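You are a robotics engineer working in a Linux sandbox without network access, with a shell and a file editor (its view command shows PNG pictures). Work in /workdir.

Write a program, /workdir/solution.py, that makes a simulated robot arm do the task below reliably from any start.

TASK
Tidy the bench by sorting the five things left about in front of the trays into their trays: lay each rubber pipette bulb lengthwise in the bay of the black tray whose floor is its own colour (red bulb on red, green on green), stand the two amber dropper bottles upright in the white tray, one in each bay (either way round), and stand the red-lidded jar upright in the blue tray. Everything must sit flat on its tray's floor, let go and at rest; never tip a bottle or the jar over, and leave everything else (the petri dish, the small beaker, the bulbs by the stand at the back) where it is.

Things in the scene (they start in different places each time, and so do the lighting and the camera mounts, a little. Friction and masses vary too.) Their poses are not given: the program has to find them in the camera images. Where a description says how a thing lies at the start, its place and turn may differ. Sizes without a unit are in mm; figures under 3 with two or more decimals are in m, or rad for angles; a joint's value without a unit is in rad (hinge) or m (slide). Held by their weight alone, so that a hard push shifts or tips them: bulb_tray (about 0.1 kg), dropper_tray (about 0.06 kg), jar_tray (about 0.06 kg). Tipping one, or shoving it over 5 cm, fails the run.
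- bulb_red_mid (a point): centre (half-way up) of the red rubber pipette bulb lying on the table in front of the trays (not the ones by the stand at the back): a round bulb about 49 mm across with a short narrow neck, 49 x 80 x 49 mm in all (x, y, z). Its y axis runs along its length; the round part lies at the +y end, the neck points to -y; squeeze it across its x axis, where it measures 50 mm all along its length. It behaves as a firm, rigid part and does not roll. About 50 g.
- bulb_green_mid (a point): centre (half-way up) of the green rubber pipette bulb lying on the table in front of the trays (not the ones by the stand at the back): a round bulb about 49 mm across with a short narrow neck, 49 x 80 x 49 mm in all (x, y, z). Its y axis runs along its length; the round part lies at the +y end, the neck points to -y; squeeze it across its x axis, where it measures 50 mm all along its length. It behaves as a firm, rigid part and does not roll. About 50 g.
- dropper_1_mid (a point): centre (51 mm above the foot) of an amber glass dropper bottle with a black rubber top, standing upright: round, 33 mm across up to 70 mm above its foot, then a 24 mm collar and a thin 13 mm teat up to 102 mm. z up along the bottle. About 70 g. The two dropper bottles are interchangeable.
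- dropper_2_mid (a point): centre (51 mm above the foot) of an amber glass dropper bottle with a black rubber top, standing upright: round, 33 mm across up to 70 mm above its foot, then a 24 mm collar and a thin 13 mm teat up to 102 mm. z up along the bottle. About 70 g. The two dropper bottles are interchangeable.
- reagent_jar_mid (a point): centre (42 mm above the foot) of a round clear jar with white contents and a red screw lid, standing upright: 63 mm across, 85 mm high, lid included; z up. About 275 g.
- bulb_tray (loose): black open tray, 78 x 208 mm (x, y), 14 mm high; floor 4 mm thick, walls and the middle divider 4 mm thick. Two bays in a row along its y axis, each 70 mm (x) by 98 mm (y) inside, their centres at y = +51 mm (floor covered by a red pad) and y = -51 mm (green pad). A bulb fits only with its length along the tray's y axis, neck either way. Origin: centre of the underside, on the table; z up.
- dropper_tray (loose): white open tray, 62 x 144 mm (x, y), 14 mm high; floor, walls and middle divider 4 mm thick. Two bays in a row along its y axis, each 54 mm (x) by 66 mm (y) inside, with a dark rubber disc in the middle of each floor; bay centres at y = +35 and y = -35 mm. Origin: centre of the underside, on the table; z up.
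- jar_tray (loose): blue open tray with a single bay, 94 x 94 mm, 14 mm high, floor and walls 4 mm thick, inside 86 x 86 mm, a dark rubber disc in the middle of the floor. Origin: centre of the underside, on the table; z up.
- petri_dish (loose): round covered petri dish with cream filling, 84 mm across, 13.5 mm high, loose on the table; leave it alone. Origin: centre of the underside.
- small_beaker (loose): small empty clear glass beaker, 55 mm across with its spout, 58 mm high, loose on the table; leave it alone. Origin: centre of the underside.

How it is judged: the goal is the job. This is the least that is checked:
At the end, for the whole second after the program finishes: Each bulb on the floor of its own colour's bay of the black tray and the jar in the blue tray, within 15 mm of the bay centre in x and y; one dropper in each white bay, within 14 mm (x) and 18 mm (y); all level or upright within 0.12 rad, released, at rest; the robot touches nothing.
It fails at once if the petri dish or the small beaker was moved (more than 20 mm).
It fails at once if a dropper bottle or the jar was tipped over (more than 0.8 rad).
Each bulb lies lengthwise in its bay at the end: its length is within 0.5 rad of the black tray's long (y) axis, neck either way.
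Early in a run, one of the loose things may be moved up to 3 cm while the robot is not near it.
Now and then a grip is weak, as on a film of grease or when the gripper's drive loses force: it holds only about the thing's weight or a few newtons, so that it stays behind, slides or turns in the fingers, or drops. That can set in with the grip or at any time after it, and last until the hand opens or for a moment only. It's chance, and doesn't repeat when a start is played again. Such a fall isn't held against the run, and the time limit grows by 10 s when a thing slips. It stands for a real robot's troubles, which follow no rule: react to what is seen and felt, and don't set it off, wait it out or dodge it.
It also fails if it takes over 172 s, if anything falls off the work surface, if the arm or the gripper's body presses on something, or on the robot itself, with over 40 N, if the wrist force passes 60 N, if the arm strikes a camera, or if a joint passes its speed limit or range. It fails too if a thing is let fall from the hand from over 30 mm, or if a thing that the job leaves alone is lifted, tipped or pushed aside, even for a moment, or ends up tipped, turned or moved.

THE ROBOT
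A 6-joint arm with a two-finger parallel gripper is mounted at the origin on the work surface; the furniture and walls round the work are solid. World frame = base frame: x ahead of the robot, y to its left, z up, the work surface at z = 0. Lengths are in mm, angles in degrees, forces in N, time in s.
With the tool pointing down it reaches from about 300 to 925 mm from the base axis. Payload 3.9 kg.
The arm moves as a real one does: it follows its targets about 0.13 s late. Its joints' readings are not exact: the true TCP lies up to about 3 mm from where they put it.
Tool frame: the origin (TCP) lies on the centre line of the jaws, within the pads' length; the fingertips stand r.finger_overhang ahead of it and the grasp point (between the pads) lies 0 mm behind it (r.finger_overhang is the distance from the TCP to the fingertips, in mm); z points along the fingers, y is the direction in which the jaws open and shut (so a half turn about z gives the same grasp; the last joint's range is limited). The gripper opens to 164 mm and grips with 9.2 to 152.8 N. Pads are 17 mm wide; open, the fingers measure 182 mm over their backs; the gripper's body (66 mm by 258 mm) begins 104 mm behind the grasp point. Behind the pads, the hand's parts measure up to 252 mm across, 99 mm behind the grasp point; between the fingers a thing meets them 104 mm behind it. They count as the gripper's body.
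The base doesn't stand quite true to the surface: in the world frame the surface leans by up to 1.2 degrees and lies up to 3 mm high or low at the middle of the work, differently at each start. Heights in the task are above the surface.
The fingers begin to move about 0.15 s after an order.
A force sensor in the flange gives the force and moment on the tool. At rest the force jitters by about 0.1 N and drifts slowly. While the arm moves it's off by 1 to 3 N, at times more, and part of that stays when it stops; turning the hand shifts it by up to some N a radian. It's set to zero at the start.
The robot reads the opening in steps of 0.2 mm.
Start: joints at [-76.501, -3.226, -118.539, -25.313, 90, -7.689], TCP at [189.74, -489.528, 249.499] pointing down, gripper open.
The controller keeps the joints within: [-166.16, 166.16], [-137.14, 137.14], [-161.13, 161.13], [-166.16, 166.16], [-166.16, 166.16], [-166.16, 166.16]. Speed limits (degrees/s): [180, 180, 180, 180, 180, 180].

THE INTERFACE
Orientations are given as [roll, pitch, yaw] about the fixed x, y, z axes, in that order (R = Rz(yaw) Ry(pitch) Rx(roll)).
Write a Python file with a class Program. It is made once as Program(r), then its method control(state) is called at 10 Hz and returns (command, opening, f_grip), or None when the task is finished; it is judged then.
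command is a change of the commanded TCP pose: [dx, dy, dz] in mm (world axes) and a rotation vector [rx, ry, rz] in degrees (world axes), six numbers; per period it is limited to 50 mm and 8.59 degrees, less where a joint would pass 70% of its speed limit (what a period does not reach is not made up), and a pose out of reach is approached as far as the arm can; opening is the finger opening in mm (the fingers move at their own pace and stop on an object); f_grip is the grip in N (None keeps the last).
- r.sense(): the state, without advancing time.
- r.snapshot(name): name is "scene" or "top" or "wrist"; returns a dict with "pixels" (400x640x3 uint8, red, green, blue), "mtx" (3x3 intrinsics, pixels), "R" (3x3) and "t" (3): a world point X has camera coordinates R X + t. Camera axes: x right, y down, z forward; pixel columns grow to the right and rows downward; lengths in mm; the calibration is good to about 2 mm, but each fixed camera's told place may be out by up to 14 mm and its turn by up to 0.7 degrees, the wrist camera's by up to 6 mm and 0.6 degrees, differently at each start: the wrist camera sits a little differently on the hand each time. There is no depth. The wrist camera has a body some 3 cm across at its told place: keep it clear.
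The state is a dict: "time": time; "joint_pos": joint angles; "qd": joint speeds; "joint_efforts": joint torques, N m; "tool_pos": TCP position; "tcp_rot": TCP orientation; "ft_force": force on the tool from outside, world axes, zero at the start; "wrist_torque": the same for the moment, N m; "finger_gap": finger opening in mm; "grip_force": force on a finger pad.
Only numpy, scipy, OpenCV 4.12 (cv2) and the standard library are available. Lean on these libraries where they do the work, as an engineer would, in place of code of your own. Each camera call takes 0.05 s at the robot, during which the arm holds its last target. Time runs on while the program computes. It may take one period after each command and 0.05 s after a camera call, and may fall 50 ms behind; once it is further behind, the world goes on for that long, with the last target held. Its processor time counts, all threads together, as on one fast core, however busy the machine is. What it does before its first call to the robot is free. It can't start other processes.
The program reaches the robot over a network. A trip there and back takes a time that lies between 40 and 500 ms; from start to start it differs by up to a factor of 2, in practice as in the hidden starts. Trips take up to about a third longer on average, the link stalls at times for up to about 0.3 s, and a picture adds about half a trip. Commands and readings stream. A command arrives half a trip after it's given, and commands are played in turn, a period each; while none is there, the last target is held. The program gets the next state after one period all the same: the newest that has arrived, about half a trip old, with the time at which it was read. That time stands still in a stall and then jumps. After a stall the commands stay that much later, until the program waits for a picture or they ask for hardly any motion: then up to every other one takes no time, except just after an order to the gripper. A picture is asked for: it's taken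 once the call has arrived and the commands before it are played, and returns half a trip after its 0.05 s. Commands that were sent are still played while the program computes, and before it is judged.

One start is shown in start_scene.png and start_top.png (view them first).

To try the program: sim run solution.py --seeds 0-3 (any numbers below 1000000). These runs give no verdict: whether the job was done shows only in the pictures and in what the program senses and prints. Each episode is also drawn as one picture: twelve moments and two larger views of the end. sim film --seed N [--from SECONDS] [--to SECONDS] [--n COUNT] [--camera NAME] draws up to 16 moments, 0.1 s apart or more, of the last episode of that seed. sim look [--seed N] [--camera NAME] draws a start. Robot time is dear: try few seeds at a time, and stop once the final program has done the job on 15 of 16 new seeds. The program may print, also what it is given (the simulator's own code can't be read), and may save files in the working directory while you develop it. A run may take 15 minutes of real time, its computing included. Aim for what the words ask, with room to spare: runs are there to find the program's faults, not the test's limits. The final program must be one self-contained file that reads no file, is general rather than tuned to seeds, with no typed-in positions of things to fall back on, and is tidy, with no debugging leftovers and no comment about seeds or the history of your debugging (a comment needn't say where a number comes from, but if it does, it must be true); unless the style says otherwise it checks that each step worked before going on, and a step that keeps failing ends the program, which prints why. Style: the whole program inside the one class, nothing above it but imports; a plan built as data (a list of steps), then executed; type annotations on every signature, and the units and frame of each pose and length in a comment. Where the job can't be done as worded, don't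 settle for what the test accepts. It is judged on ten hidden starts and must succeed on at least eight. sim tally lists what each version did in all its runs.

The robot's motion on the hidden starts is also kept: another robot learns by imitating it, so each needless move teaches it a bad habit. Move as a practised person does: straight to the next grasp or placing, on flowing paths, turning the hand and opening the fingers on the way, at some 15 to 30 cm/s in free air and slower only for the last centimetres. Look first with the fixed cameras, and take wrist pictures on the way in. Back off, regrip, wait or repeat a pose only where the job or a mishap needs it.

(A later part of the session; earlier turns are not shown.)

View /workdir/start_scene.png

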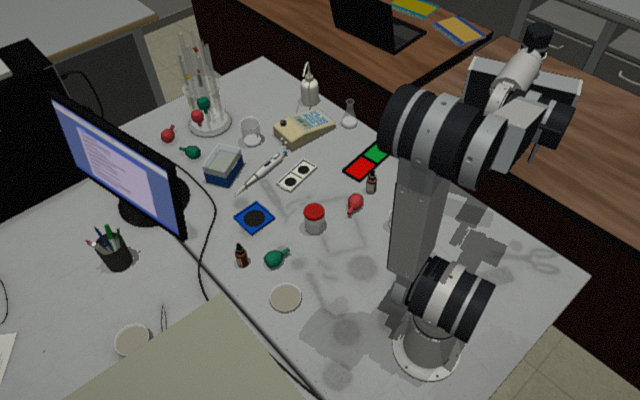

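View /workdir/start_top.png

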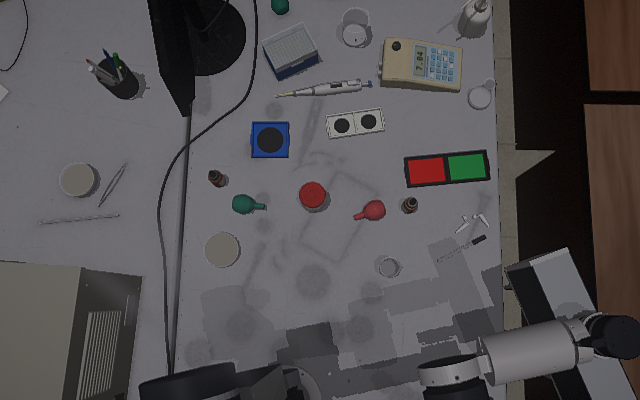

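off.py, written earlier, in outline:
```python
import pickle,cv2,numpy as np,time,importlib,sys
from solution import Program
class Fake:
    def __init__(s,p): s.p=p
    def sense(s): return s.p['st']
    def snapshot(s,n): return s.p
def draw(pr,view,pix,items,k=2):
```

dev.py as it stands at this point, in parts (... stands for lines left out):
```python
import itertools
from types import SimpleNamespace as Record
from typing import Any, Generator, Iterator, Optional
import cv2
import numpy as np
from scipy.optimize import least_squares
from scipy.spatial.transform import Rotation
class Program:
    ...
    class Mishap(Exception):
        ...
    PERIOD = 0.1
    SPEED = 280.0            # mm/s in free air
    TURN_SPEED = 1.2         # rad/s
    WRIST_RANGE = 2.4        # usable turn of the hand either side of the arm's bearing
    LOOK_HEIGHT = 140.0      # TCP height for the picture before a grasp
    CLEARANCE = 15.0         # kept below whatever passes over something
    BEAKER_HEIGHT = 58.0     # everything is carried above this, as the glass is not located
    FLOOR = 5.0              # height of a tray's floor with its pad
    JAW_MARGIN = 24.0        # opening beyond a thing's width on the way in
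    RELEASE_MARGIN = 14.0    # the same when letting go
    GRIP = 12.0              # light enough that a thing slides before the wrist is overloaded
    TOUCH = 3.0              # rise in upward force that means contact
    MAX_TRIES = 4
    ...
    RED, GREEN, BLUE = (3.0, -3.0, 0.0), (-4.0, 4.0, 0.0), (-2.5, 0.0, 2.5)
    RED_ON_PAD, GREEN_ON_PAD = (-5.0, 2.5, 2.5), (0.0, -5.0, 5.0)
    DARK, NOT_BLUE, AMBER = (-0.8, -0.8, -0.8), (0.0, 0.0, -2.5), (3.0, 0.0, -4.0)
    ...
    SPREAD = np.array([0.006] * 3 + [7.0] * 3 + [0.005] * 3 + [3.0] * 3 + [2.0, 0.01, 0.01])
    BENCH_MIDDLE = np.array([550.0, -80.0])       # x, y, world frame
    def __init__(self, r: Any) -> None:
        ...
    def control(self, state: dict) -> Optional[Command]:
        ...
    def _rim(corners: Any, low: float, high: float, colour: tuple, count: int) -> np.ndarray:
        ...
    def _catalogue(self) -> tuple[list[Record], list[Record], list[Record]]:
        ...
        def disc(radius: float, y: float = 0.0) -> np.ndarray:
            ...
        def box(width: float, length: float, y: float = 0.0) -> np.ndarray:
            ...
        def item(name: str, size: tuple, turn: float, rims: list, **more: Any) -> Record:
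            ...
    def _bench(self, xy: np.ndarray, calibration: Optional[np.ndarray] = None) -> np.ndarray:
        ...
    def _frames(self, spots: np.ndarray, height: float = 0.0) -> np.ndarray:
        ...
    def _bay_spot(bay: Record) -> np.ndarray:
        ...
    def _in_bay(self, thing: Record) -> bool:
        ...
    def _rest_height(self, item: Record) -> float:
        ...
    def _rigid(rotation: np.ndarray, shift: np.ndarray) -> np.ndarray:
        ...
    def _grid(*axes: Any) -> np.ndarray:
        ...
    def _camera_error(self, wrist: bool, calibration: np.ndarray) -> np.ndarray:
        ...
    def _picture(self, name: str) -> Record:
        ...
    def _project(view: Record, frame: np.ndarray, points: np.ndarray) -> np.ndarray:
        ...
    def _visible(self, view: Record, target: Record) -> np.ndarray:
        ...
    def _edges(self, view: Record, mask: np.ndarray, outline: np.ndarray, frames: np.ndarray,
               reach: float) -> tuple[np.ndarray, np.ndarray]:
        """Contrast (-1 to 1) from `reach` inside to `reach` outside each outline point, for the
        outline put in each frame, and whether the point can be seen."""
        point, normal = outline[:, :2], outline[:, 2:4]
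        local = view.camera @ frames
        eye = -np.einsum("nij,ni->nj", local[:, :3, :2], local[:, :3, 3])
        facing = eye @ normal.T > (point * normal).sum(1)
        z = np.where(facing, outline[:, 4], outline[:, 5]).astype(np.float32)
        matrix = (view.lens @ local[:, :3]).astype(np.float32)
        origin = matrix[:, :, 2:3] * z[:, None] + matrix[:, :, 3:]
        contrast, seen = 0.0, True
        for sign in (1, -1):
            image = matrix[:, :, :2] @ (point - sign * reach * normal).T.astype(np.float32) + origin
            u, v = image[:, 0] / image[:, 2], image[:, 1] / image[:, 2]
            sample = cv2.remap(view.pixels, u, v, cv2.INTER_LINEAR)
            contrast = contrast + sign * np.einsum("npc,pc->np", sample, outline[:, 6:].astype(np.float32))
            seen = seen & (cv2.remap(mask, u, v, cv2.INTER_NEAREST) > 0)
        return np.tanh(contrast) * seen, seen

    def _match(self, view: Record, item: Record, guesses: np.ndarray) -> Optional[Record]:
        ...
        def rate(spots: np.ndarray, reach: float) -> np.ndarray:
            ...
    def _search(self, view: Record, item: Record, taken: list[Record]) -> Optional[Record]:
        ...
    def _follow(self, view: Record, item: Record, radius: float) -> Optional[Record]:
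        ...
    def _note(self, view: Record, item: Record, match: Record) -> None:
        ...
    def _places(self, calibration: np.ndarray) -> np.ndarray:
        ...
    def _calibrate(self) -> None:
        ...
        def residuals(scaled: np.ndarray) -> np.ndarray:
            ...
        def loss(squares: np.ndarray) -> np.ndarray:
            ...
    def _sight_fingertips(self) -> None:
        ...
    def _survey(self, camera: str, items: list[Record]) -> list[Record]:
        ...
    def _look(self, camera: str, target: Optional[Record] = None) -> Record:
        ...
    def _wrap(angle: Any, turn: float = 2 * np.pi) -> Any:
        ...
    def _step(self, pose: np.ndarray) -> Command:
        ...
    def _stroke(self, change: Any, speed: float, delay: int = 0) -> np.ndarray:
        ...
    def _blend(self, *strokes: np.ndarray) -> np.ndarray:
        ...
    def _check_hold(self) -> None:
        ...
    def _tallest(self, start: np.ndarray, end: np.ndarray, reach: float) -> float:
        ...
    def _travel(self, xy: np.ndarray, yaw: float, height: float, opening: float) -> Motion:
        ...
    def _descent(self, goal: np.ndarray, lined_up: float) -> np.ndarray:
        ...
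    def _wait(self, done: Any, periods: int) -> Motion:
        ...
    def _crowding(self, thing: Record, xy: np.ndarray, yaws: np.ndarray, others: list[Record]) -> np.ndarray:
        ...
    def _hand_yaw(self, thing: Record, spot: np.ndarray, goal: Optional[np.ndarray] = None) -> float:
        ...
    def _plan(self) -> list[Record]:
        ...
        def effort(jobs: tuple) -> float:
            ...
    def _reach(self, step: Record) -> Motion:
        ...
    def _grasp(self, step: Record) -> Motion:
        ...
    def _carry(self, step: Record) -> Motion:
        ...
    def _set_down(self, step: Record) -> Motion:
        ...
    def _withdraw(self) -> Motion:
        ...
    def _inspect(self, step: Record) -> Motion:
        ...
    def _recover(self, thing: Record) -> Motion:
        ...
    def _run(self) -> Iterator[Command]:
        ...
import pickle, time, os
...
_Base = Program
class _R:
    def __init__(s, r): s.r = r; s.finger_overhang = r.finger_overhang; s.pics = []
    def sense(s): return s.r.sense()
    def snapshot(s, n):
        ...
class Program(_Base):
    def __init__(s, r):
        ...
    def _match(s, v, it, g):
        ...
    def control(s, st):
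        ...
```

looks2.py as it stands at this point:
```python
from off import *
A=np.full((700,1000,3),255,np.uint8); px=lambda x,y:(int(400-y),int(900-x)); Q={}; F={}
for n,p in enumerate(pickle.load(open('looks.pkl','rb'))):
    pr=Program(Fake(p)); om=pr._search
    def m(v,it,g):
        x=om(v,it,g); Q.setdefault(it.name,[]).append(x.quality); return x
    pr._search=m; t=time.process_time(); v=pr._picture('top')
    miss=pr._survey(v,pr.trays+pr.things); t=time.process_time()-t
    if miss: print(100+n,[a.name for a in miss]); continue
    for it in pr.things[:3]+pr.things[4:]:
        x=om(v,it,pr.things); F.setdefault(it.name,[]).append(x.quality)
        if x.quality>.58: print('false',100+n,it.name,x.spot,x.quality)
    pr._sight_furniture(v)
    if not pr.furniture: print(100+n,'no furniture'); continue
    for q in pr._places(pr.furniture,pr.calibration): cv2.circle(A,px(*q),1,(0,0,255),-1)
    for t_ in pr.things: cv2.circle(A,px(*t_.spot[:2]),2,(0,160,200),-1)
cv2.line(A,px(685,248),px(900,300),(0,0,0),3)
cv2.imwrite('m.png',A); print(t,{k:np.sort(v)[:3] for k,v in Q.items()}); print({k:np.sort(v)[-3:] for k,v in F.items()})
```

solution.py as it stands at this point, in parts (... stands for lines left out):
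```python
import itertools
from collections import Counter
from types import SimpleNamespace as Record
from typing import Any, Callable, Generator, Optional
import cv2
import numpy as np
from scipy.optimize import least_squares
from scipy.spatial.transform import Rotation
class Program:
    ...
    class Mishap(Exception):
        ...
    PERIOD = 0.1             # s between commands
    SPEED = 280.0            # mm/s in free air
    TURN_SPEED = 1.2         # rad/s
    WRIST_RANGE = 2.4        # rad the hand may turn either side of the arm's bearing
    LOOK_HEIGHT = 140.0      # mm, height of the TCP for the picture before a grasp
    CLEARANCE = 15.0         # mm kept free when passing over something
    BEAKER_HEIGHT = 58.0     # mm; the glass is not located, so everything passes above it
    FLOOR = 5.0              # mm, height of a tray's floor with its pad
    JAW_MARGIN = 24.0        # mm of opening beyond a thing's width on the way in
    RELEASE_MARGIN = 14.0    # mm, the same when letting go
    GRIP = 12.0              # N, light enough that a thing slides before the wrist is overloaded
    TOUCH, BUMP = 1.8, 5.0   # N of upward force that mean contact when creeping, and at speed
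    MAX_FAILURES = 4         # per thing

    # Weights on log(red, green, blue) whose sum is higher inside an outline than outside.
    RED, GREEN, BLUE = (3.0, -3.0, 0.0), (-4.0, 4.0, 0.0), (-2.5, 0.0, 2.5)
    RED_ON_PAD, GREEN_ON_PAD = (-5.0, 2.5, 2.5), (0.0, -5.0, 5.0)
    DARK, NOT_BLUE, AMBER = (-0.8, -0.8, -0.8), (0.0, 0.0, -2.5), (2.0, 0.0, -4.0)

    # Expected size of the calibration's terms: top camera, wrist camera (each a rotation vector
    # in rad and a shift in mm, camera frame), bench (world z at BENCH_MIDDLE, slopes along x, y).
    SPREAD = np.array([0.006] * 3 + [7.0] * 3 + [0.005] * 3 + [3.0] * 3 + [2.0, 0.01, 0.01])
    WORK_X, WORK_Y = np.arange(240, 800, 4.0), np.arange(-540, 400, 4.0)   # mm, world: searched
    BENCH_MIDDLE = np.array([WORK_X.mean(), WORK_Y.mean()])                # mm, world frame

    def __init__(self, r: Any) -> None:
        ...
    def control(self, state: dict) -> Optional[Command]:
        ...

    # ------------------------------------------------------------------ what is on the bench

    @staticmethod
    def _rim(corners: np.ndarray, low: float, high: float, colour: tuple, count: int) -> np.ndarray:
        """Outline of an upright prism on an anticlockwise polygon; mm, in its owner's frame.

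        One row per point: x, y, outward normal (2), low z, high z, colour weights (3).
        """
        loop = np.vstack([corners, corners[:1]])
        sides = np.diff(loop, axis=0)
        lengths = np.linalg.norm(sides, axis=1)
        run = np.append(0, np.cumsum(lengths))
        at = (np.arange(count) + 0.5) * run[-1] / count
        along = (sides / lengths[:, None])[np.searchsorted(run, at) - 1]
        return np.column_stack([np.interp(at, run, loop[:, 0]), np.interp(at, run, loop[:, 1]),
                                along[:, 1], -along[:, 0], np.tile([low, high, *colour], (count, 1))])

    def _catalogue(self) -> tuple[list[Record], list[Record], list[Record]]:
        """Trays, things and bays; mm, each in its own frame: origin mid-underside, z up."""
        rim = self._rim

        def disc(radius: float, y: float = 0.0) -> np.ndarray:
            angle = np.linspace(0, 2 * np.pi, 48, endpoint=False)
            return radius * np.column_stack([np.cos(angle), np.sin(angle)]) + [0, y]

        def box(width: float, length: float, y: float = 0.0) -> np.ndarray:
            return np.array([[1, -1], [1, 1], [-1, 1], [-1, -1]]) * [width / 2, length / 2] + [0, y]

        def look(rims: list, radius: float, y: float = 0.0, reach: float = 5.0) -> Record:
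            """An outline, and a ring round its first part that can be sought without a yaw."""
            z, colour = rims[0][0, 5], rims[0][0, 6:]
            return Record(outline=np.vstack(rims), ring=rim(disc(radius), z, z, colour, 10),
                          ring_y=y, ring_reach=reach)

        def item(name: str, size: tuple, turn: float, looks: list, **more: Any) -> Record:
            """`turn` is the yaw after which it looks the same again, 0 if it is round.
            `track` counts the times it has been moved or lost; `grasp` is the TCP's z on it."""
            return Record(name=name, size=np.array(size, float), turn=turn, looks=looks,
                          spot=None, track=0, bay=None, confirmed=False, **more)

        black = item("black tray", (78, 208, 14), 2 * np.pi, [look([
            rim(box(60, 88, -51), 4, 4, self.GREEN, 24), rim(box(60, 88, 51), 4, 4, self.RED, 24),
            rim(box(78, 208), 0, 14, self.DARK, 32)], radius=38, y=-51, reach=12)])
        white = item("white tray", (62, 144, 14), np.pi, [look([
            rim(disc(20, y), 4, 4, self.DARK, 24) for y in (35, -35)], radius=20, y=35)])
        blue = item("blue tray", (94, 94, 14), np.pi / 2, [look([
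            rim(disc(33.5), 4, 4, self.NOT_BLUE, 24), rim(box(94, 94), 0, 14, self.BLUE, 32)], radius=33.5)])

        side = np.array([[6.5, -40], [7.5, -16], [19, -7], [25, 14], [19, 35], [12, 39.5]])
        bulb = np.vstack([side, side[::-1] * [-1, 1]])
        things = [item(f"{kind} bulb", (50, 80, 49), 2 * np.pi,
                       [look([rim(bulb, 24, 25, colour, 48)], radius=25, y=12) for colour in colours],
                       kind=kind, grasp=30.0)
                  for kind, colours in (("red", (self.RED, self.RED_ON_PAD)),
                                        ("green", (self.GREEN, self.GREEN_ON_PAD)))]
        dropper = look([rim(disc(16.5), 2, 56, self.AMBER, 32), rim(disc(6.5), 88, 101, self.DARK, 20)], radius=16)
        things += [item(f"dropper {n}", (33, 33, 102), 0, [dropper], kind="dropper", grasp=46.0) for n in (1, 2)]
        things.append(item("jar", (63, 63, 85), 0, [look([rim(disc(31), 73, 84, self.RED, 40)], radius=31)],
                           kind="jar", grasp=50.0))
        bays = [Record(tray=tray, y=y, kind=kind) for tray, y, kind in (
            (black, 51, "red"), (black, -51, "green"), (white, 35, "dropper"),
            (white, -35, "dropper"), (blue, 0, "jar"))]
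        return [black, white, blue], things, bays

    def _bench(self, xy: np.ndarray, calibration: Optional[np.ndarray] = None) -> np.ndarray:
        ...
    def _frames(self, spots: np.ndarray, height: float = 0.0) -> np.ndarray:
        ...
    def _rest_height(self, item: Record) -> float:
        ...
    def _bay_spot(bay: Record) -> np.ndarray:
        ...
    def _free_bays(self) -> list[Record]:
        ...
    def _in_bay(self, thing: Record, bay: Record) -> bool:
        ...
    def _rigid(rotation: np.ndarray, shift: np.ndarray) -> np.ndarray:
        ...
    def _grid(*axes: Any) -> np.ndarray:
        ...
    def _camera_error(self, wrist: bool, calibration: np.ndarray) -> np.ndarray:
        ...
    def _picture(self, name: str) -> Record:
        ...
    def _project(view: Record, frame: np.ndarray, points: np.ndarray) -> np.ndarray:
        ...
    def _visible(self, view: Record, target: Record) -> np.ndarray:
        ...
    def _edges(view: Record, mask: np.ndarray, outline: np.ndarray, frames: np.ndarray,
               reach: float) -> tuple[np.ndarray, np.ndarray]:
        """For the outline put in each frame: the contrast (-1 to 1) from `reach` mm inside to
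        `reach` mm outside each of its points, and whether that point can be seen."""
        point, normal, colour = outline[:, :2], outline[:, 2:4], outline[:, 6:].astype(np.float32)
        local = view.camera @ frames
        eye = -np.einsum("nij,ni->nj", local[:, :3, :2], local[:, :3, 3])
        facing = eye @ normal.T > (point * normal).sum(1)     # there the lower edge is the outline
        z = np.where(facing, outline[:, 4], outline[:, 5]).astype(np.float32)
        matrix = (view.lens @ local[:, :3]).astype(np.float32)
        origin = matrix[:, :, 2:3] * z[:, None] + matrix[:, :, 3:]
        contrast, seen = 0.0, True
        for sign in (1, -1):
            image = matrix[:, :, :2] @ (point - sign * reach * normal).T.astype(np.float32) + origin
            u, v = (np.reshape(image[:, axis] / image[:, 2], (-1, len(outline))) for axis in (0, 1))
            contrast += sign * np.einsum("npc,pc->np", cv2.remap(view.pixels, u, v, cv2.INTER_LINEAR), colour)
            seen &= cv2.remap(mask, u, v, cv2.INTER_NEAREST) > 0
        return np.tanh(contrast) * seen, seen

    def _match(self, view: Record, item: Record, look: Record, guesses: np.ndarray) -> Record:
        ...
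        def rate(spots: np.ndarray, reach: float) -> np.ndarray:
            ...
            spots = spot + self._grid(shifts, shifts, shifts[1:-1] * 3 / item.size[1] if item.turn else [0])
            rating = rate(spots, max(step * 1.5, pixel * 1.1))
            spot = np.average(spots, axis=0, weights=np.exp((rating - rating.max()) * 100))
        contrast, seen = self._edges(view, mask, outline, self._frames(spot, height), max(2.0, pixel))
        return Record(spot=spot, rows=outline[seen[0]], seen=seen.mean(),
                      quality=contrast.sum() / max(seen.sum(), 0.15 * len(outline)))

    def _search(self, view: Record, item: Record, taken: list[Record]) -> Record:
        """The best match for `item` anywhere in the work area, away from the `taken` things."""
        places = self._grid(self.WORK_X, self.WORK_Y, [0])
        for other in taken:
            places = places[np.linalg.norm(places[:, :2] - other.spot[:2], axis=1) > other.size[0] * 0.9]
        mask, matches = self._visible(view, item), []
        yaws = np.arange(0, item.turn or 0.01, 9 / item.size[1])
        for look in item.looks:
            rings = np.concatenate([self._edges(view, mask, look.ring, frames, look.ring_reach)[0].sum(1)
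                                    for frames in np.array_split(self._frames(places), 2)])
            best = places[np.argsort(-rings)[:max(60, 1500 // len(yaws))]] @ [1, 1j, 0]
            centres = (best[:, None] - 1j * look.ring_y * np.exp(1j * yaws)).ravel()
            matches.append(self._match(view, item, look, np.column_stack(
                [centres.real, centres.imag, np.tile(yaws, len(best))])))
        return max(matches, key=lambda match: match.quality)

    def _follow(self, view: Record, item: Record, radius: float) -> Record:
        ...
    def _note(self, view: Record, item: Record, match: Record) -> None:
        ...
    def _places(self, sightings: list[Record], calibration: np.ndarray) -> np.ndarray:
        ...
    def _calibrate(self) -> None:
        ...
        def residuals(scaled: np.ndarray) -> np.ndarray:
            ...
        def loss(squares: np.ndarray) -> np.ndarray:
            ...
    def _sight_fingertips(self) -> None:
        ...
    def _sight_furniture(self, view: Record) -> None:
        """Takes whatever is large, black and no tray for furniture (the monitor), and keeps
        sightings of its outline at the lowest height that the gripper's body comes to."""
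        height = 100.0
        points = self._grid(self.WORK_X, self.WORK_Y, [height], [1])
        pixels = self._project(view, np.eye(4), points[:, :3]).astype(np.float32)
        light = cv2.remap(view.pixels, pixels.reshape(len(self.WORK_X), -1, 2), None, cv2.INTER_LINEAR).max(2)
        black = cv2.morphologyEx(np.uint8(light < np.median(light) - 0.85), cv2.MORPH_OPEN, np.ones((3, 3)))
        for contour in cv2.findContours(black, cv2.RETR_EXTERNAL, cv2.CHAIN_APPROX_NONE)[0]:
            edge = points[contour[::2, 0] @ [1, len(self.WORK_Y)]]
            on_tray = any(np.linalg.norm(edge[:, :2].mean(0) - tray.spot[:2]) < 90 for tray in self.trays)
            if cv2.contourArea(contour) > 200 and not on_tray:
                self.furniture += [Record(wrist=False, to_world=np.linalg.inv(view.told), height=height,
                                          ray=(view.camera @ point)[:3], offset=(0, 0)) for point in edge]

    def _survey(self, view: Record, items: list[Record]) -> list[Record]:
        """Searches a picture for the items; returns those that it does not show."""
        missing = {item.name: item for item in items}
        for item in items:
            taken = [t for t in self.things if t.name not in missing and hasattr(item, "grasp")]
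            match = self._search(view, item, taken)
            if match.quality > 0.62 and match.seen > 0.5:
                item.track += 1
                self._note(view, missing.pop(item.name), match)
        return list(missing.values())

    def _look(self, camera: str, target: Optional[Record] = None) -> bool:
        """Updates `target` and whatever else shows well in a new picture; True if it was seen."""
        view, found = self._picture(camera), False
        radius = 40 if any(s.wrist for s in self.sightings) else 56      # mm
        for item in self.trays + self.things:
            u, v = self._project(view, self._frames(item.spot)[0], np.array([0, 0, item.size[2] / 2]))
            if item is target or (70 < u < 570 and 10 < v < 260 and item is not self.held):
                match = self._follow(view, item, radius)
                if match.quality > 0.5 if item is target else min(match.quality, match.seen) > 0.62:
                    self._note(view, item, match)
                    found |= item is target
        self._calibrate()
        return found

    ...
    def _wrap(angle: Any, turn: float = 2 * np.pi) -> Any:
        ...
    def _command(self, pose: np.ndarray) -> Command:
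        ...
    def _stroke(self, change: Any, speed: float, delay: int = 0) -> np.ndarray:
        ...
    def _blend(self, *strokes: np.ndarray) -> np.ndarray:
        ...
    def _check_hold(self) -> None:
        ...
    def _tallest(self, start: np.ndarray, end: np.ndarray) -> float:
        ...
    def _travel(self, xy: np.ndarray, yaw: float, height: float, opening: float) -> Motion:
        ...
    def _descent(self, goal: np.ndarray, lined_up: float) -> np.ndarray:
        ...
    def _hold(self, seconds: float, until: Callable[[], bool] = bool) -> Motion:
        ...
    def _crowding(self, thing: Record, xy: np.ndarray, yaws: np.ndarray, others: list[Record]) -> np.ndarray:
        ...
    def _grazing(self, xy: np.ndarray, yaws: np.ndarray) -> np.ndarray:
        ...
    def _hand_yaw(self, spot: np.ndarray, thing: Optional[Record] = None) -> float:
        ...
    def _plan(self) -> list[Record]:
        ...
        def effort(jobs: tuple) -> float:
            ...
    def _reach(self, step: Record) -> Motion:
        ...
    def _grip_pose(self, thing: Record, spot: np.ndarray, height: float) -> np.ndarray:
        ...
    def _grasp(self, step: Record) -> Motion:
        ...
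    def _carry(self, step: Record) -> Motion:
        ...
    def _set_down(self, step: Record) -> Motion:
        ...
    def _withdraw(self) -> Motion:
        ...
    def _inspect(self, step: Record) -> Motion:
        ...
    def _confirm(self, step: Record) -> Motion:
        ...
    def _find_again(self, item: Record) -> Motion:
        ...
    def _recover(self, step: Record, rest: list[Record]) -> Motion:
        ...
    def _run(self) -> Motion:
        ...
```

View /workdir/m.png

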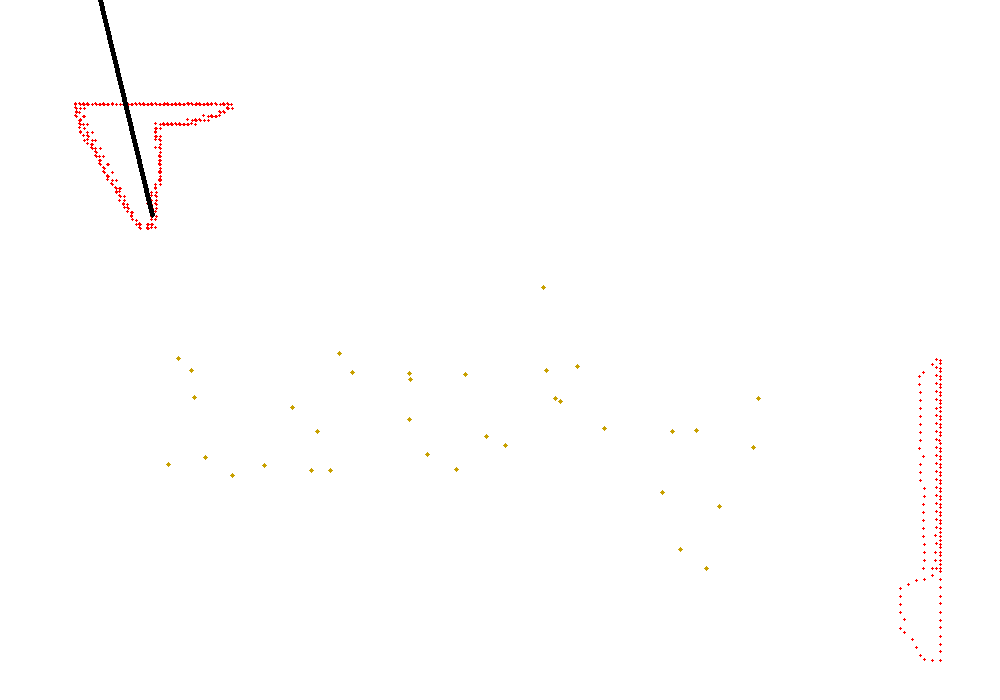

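```bash
cd /workdir; python3 - <<'E'
s=open('solution.py').read()
i=s.index('    # Weights on log'); j=s.index('    # Expected size')
s=s[:i]+'''    # Weights on log(red, green, blue) whose sum is higher inside an outline than outside, and a
    # floor under that sum, so that grey does not count as red just for lying next to blue.
    RED, GREEN, BLUE = (3, -3, 0, 0), (-4, 4, 0, 0), (-2.5, 0, 2.5, 0)
    RED_ON_PAD, GREEN_ON_PAD = (-5, 2.5, 2.5, -np.inf), (0, -5, 5, -np.inf)
    DARK, NOT_BLUE, AMBER = (-0.8, -0.8, -0.8, -np.inf), (0, 0, -2.5, -np.inf), (2, 0, -4, -np.inf)

'''+s[j:]
s=s.replace('colour weights (3)','colour (4)')
s=s.replace('''            contrast += sign * np.einsum("npc,pc->np", cv2.remap(view.pixels, u, v, cv2.INTER_LINEAR), colour)
''','''            shade = np.einsum("npc,pc->np", cv2.remap(view.pixels, u, v, cv2.INTER_LINEAR), colour[:, :3])
            contrast += sign * np.maximum(shade, colour[:, 3])
''').replace('(np.reshape(image[:, axis] / image[:, 2], (-1, len(outline))) for axis in (0, 1))','image[:, 0] / image[:, 2], image[:, 1] / image[:, 2]')
open('solution.py','w').write(s)
E
cat > dbg.py <<'E'
from off import *
p=pickle.load(open('looks.pkl','rb'))[1]; pr=Program(Fake(p)); v=pr._picture('top'); it=pr.things[1]
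pl=pr._grid(pr.WORK_X,pr.WORK_Y,[0]); l=it.looks[0]
r=np.concatenate([pr._edges(v,pr._visible(v,it),l.ring,f,5)[0].sum(1) for f in np.array_split(pr._frames(pl),2)]); o=np.argsort(-r)[:10]; print(np.c_[pl[o],r[o]])
print(pr._search(v,it,[]).quality, pr._search(v,it,[]).spot, pr._search(v,pr.things[0],[]).spot)
E
python3 dbg.py; OMP_NUM_THREADS=1 python3 looks2.py | tail -20
```

```text
[[440.    72.     0.     9.98]
 [436.    72.     0.     9.97]
 [436.    68.     0.     9.49]
 [436.    76.     0.     9.13]
 [440.    68.     0.     8.96]
 [440.    76.     0.     8.36]
 [444.    72.     0.     8.1 ]
 [432.    72.     0.     7.69]
 [432.    68.     0.     7.6 ]
 [440.    80.     0.     6.63]]
0.9953625996907552 [427.9   65.02   5.33] [427.88  64.99   5.33]
142 ['green bulb']
143 ['green bulb']
144 ['green bulb']
145 ['green bulb']
146 ['green bulb']
147 ['green bulb']
148 ['green bulb']
149 ['green bulb']
150 ['green bulb']
151 ['green bulb', 'dropper 1', 'dropper 2']
152 ['green bulb']
false 153 jar [ 672.34 -109.49    0.  ] 0.643133544921875
154 ['green bulb']
155 ['green bulb']
156 ['green bulb']
157 ['green bulb']
158 ['green bulb']
159 ['green bulb']
0.4537387840000022 {'black tray': array([0.79, 0.9 , 0.91]), 'white tray': array([0.94, 0.96, 0.96]), 'blue tray': array([0.6 , 0.89, 0.92]), 'red bulb': array([0.82, 0.85, 0.86]), 'green bulb': array([0.44, 0.45, 0.45]), 'dropper 1': array([0.53, 0.56, 0.75]), 'dropper 2': array([0.53, 0.56, 0.71]), 'jar': array([0.95, 0.96, 0.97])}
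{'red bulb': array([0.52, 0.56, 0.57]), 'green bulb': array([0.48, 0.53, 0.53]), 'dropper 1': array([0.47, 0.49, 0.6 ]), 'jar': array([0.64, 0.65, 0.67])}
```

```bash
cd /workdir; python3 - <<'E'
s=open('solution.py').read()
def rep(a,b):
    global s
    assert a in s,a
    s=s.replace(a,b)
rep('RED_ON_PAD, GREEN_ON_PAD = (-5, 2.5, 2.5, -np.inf), (0, -5, 5, -np.inf)','RED_PAD, GREEN_PAD = (5, -2.5, -2.5, 2.5), (0, 5, -5, 1)      # purer than the bulbs on them')
rep('''        def look(rims: list, radius: float, y: float = 0.0, reach: float = 5.0) -> Record:
            """An outline, and a ring round its first part that can be sought without a yaw."""
            z, colour = rims[0][0, 5], rims[0][0, 6:]
            return Record(outline=np.vstack(rims), ring=rim(disc(radius), z, z, colour, 10),
                          ring_y=y, ring_reach=reach)
''','''        def look(rims: list, radius: float, y: float = 0.0, reach: float = 5.0, way: int = 1) -> Record:
            """An outline, and a ring round its first part that can be sought without a yaw.
            `way` is -1 where the outline runs clockwise, which puts the colour outside it."""
            z, colour = rims[0][0, 5], rims[0][0, 6:]
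            return Record(outline=np.vstack(rims), ring=rim(disc(radius)[::way], z, z, colour, 10),
                          ring_y=y, ring_reach=reach)
''')
rep('''                       [look([rim(bulb, 24, 25, colour, 48)], radius=25, y=12) for colour in colours],
                       kind=kind, grasp=30.0)
                  for kind, colours in (("red", (self.RED, self.RED_ON_PAD)),
                                        ("green", (self.GREEN, self.GREEN_ON_PAD)))]''','''                       [look([rim(bulb[::way], 24, 25, colour, 48)], radius=25, y=12, way=way)
                        for way, colour in ((1, own), (-1, pad))], kind=kind, grasp=30.0)
                  for kind, own, pad in (("red", self.RED, self.RED_PAD), ("green", self.GREEN, self.GREEN_PAD))]''')
open('solution.py','w').write(s)
E
OMP_NUM_THREADS=1 python3 looks2.py | tail -20; python3 -c "
import pickle,numpy as np
for n,p in enumerate(pickle.load(open('looks.pkl','rb'))):
  c=-p['R'].T@p['t']
  if n in(0,1,6,11,51,56): print(n,c.round(),p['R'][2].round(2))"
```

```text
false 144 dropper 1 [ 601.92 -280.62    0.  ] 0.7053440534151517
false 145 dropper 1 [ 553.54 -252.99    0.  ] 0.5895213347214919
false 145 jar [571.61 114.74   0.  ] 0.6473455429077148
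false 146 jar [606.78 -65.05   0.  ] 0.6184725761413574
false 147 jar [ 658.5 -112.4    0. ] 0.6802485466003418
false 148 jar [628.27  93.86   0.  ] 0.6387477397918702
false 149 jar [ 560.67 -279.93    0.  ] 0.6446153163909912
false 150 jar [684.48 -49.61   0.  ] 0.6616229057312012
151 ['dropper 1', 'dropper 2']
false 152 dropper 1 [592.14  26.18   0.  ] 0.6026867719796988
false 152 jar [677.98 -43.26   0.  ] 0.6674215793609619
false 153 jar [ 672.34 -109.49    0.  ] 0.643133544921875
false 154 jar [634.42  83.35   0.  ] 0.6821116924285888
false 155 jar [ 671.29 -125.75    0.  ] 0.6554649353027344
false 156 jar [ 597.44 -291.65    0.  ] 0.6855805873870849
false 157 jar [ 563.18 -274.01    0.  ] 0.6577134609222413
false 158 jar [663.77 -83.51   0.  ] 0.5868682861328125
false 159 jar [595.29 126.73   0.  ] 0.6782642364501953
0.4580611740000009 {'black tray': array([0.79, 0.9 , 0.91]), 'white tray': array([0.94, 0.96, 0.96]), 'blue tray': array([0.6 , 0.89, 0.92]), 'red bulb': array([0.82, 0.82, 0.85]), 'green bulb': array([0.72, 0.72, 0.8 ]), 'dropper 1': array([0.53, 0.56, 0.75]), 'dropper 2': array([0.53, 0.56, 0.71]), 'jar': array([0.95, 0.96, 0.97])}
{'red bulb': array([0.56, 0.58, 0.58]), 'green bulb': array([0.55, 0.55, 0.55]), 'dropper 1': array([0.71, 0.71, 0.73]), 'jar': array([0.69, 0.7 , 0.7 ])}
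0 [ 263.  -55. 1377.] [ 0.17 -0.04 -0.99]
1 [ 244.  -98. 1391.] [ 0.18 -0.   -0.98]
6 [ 262.  -76. 1364.] [ 0.17 -0.02 -0.98]
11 [ 237. -519. 1247.] [ 0.22  0.3  -0.93]
51 [ 144. -272. 1309.] [ 0.24  0.13 -0.96]
56 [ 299.   -8. 1383.] [ 0.15 -0.05 -0.99]
```

```bash
cd /workdir; cat > dbg.py <<'E'
from off import *
Ls=pickle.load(open('looks.pkl','rb'))
for n in (11,51,56): Ls[n].update(R=Ls[6]['R'],t=Ls[6]['t'])
pickle.dump(Ls,open('looks.pkl','wb'))
from types import SimpleNamespace as Rc
a=np.linspace(0,2*np.pi,48,endpoint=False); disc=lambda r:r*np.c_[np.cos(a),np.sin(a)]; rim=Program._rim; I=-np.inf
body=lambda c,n=32,r=16.5:rim(disc(r),2,56,c,n); teat=rim(disc(6.5),88,101,Program.DARK,20)
V=dict(base=[body(Program.AMBER),teat],chroma=[body((4,0,-4,0)),teat],mix=[body(Program.NOT_BLUE,20),body((5,0,-5,0),19),teat],
 collar=[body(Program.AMBER),teat,rim(disc(11.5)[::-1],72,66,(5,0,-5,0.5),16)], collar2=[body(Program.AMBER),teat,rim(disc(11.5),64,76,(-3,0,0,I),16)],r16=[body(Program.AMBER,r=15.8),teat])
R={k:[] for k in V}
for n,p in enumerate(Ls):
    pr=Program(Fake(p)); v=pr._picture('top'); 
    if pr._survey(v,pr.things[2:4]): print('miss',n); continue
    it=pr.things[2]
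    for k in V:
        it.looks[0].outline=np.vstack(V[k])
        R[k].append((min(pr._follow(v,d,8).quality for d in pr.things[2:4]),pr._search(v,it,pr.things[2:4]).quality))
for k,r in R.items(): r=np.array(r); print(k,np.sort(r[:,0])[:4],np.sort(r[:,1])[-4:],np.sort(r[:,0]-r[:,1])[:4])
E
python3 dbg.py
```

```text
Traceback (most recent call last):
  File "/workdir/dbg.py", line 13, in <module>
    if pr._survey(v,pr.things[2:4]): print('miss',n); continue
       ~~~~~~~~~~^^^^^^^^^^^^^^^^^^
  File "/workdir/solution.py", line 386, in _survey
    match = self._search(view, item, taken)
  File "/workdir/solution.py", line 272, in _search
    places = places[np.linalg.norm(places[:, :2] - other.spot[:2], axis=1) > other.size[0] * 0.9]
                                                   ~~~~~~~~~~^^^^
TypeError: 'NoneType' object is not subscriptable
```

```bash
cd /workdir; sed -i 's/pr._survey(v,pr.things\[2:4\])/pr._survey(v,pr.trays+pr.things)/' dbg.py; python3 dbg.py
```

```text
base [0.69 0.71 0.75 0.76] [0.64 0.71 0.71 0.73] [0.04 0.04 0.14 0.17]
chroma [0.16 0.42 0.46 0.49] [0.53 0.55 0.57 0.58] [-0.36 -0.03 -0.03 -0.03]
mix [0.42 0.6  0.64 0.64] [0.52 0.52 0.53 0.53] [-0.02  0.14  0.15  0.18]
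collar [0.56 0.67 0.67 0.68] [0.52 0.54 0.54 0.56] [0.   0.15 0.22 0.26]
collar2 [0.69 0.69 0.7  0.7 ] [0.57 0.64 0.65 0.65] [0.04 0.08 0.12 0.18]
r16 [0.69 0.71 0.71 0.74] [0.66 0.71 0.73 0.75] [-0.02  0.06  0.08  0.14]
```

```bash
cd /workdir; python3 - <<'E'
s=open('solution.py').read()
def rep(a,b):
    global s
    assert a in s,a
    s=s.replace(a,b)
rep('''taken: list[Record]) -> Record:
        """The best match for `item` anywhere in the work area, away from the `taken` things."""''','''taken: list[np.ndarray]) -> Record:
        """The best match for `item` anywhere in the work area, away from the `taken` spots."""''')
rep('''        for other in taken:
            places = places[np.linalg.norm(places[:, :2] - other.spot[:2], axis=1) > other.size[0] * 0.9]''','''        for spot in taken:
            places = places[np.linalg.norm(places[:, :2] - spot[:2], axis=1) > 32]''')
rep('''            taken = [t for t in self.things if t.name not in missing and hasattr(item, "grasp")]
            match = self._search(view, item, taken)
            if match.quality > 0.62 and match.seen > 0.5:''','''            taken = [t.spot for t in self.things if t.name not in missing and t.looks is item.looks]
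            if not item.turn and not view.wrist:  # from afar a bay's pad can pass for a round thing
                taken += [self._bay_spot(bay) for bay in self.bays if bay.tray.name not in missing]
            match = self._search(view, item, taken)
            if match.quality > 0.6 and match.seen > 0.5:''')
rep('''        dropper = look([rim(disc(16.5), 2, 56, self.AMBER, 32), rim(disc(6.5), 88, 101, self.DARK, 20)], radius=16)
''','''        dropper = [look([rim(disc(16.5), 2, 56, self.AMBER, 32), rim(disc(6.5), 88, 101, self.DARK, 20)], radius=16)]
''')
rep('0, [dropper],','0, dropper,')
open('solution.py','w').write(s)
s=open('looks2.py').read()
s=s.replace("x=om(v,it,pr.things)","x=om(v,it,[t.spot for t in pr.things if t.looks is it.looks]+([] if it.turn else [pr._bay_spot(b) for b in pr.bays]))")
open('looks2.py','w').write(s)
E
OMP_NUM_THREADS=1 python3 looks2.py | tail -40
```

```text
false 113 jar [658.78 -98.09   0.  ] 0.6232931613922119
false 114 jar [624.49 -93.47   0.  ] 0.6292437076568603
false 115 jar [ 581.39 -276.06    0.  ] 0.6458526611328125
false 117 jar [ 647.53 -107.96    0.  ] 0.6963972091674805
false 119 jar [602.19  62.23   0.  ] 0.6182634830474854
false 120 jar [ 554.69 -300.92    0.  ] 0.6305178165435791
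false 121 jar [645.7 -88.4   0. ] 0.6251828670501709
false 123 dropper 1 [689.85 -48.74   0.  ] 0.6468801498413086
false 123 jar [ 668.19 -102.58    0.  ] 0.6812615394592285
false 124 jar [654.95 -58.7    0.  ] 0.6508561134338379
false 125 jar [ 546.53 -284.65    0.  ] 0.5862395286560058
false 126 jar [ 622.26 -138.26    0.  ] 0.6075480461120606
false 127 jar [ 581.43 -302.83    0.  ] 0.6183050155639649
false 128 jar [ 599.47 -310.45    0.  ] 0.6620313167572022
false 129 dropper 1 [622.21 163.9    0.  ] 0.595810706798847
false 129 jar [602.13 104.06   0.  ] 0.6256271839141846
false 130 jar [ 654.43 -102.36    0.  ] 0.6473228454589843
false 131 jar [ 662.39 -153.72    0.  ] 0.6344178199768067
false 132 jar [612.43 -96.34   0.  ] 0.6533507347106934
false 133 jar [ 541.28 -306.68    0.  ] 0.619474220275879
false 136 jar [601.8   53.99   0.  ] 0.6015564441680908
false 137 jar [ 667.02 -122.76    0.  ] 0.6488982200622558
false 138 jar [602.76 104.59   0.  ] 0.6037082195281982
false 139 jar [ 565.1 -281.9    0. ] 0.625425910949707
false 140 jar [ 648.27 -114.07    0.  ] 0.6164872169494628
false 141 jar [ 597.19 -286.43    0.  ] 0.6786676406860351
false 142 jar [651.78 -83.83   0.  ] 0.6132218360900878
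false 145 jar [578.23  86.4    0.  ] 0.6584271907806396
false 146 jar [599.78 -93.79   0.  ] 0.5949564933776855
false 147 jar [ 658.6  -113.75    0.  ] 0.6569122791290283
false 148 jar [628.34  93.62   0.  ] 0.6398299217224122
false 149 jar [ 560.02 -251.39    0.  ] 0.6306852340698242
false 150 jar [681.31 -78.82   0.  ] 0.6737813949584961
false 152 jar [677.96 -43.27   0.  ] 0.6670088768005371
false 154 jar [634.42  83.35   0.  ] 0.6821116924285888
false 156 jar [ 584.71 -292.96    0.  ] 0.6773880004882813
false 157 jar [ 563.2  -274.02    0.  ] 0.65787353515625
false 159 jar [594.27  98.5    0.  ] 0.6460940837860107
0.4289634049999975 {'black tray': array([0.79, 0.91, 0.94]), 'white tray': array([0.94, 0.96, 0.96]), 'blue tray': array([0.89, 0.94, 0.94]), 'red bulb': array([0.82, 0.85, 0.86]), 'green bulb': array([0.72, 0.72, 0.8 ]), 'dropper 1': array([0.75, 0.8 , 0.8 ]), 'dropper 2': array([0.61, 0.69, 0.71]), 'jar': array([0.95, 0.96, 0.97])}
{'red bulb': array([0.55, 0.55, 0.57]), 'green bulb': array([0.55, 0.55, 0.55]), 'dropper 1': array([0.6 , 0.6 , 0.65]), 'jar': array([0.68, 0.68, 0.7 ])}
```

```bash
cd /workdir; python3 - <<'E'
s=open('solution.py').read()
def rep(a,b):
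    global s
    assert a in s,a
    s=s.replace(a,b)
rep('''looks: list, **more: Any) -> Record:
            """`turn` is the yaw after which it looks the same again, 0 if it is round.
            `track` counts the times it has been moved or lost; `grasp` is the TCP's z on it."""
            return Record(name=name, size=np.array(size, float), turn=turn, looks=looks,
''','''looks: list, least: float = 0.6, **more: Any) -> Record:
            """`turn` is the yaw after which it looks the same again, 0 if it is round; `least` is
            the poorest match believed; `track` counts the times it has been picked up or sought;
            `grasp` is the z at which the TCP holds it."""
            return Record(name=name, size=np.array(size, float), turn=turn, looks=looks, least=least,
''')
rep('kind="jar", grasp=50.0','least=0.78, kind="jar", grasp=50.0')
rep('if match.quality > 0.6 and match.seen > 0.5','if match.quality > item.least and match.seen > 0.5')
rep('''                if match.quality > 0.5 if item is target else min(match.quality, match.seen) > 0.62:''','''                if (match.quality > item.least - 0.1 if item is target
                        else match.quality > item.least and match.seen > 0.6):''')
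open('solution.py','w').write(s)
E
cat > dbg.py <<'E'
from off import *
Ls=pickle.load(open('looks.pkl','rb')); ims=[]
for n,p in enumerate(Ls):
    pr=Program(Fake(p)); v=pr._picture('top'); pr._survey(v,pr.trays+pr.things)
    q=[pr._follow(v,t,4).quality for t in pr.things]
    if min(q)<.76: print(n,np.array(q)); ims.append(draw(pr,v,p['pixels'],pr.things,3)[300:900,500:1500])
ims+=[ims[0]*0]; cv2.imwrite('m.png',np.vstack([np.hstack(ims[i:i+2]) for i in range(0,len(ims)-1,2)]))
E
python3 dbg.py
```

View /workdir/m.png

```text
0 [0.82 0.72 0.79 0.76 0.96]
Traceback (most recent call last):
  File "/workdir/dbg.py", line 6, in <module>
    if min(q)<.76: print(n,np.array(q)); ims.append(draw(pr,v,p['pixels'],pr.things,3)[300:900,500:1500])
                                                    ~~~~^^^^^^^^^^^^^^^^^^^^^^^^^^^^^^
  File "/workdir/off.py", line 14, in draw
    F=pr._frames(it.spot,pr._rest_height(it))[0]; o=it.outline
                                                    ^^^^^^^^^^
AttributeError: 'types.SimpleNamespace' object has no attribute 'outline'
```

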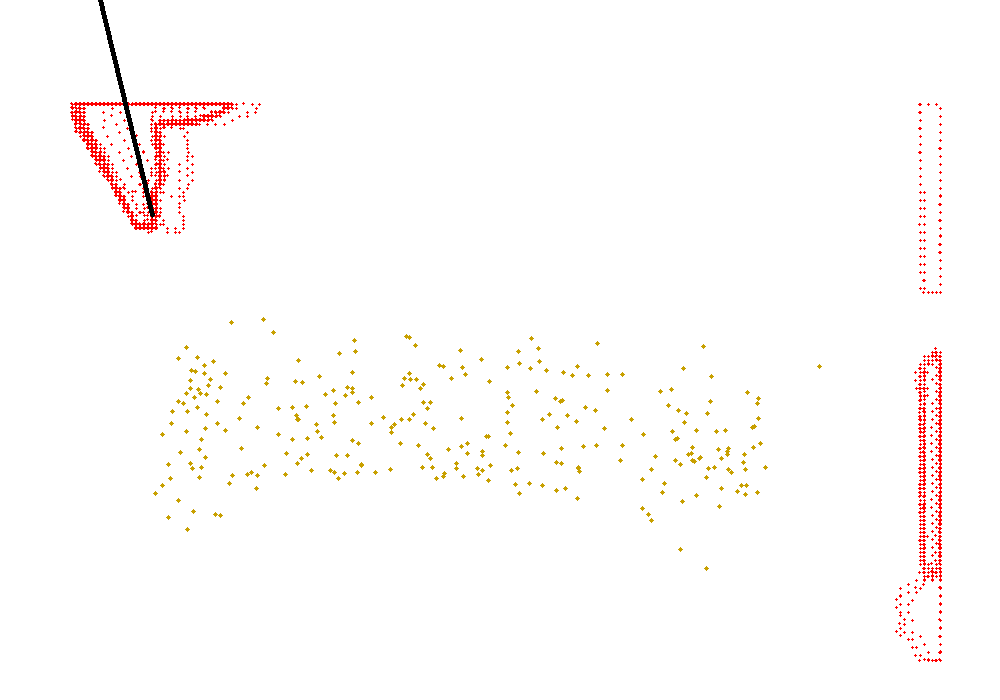

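```bash
cd /workdir; sed -i 's/o=it.outline/o=it.looks[0].outline/' off.py; sed -i 's/if cv2.contourArea(contour) > 200 and not on_tray/if np.ptp(edge[:, :2], axis=0).min() > 64 and not on_tray/' solution.py; sed -i 's/if min(q)<.76:/if min(q)<.76 or min(t.spot[1] for t in pr.things)<-400:/' dbg.py; python3 dbg.py
```

View /workdir/m.png

```text
0 [0.82 0.72 0.79 0.76 0.96]
10 [0.87 0.99 0.81 0.61 0.99]
16 [0.9  0.86 0.9  0.71 0.97]
25 [0.87 0.72 0.84 0.79 0.96]
44 [0.89 0.87 0.75 0.77 0.98]
51 [0.88 0.8  0.81 0.69 0.97]
```

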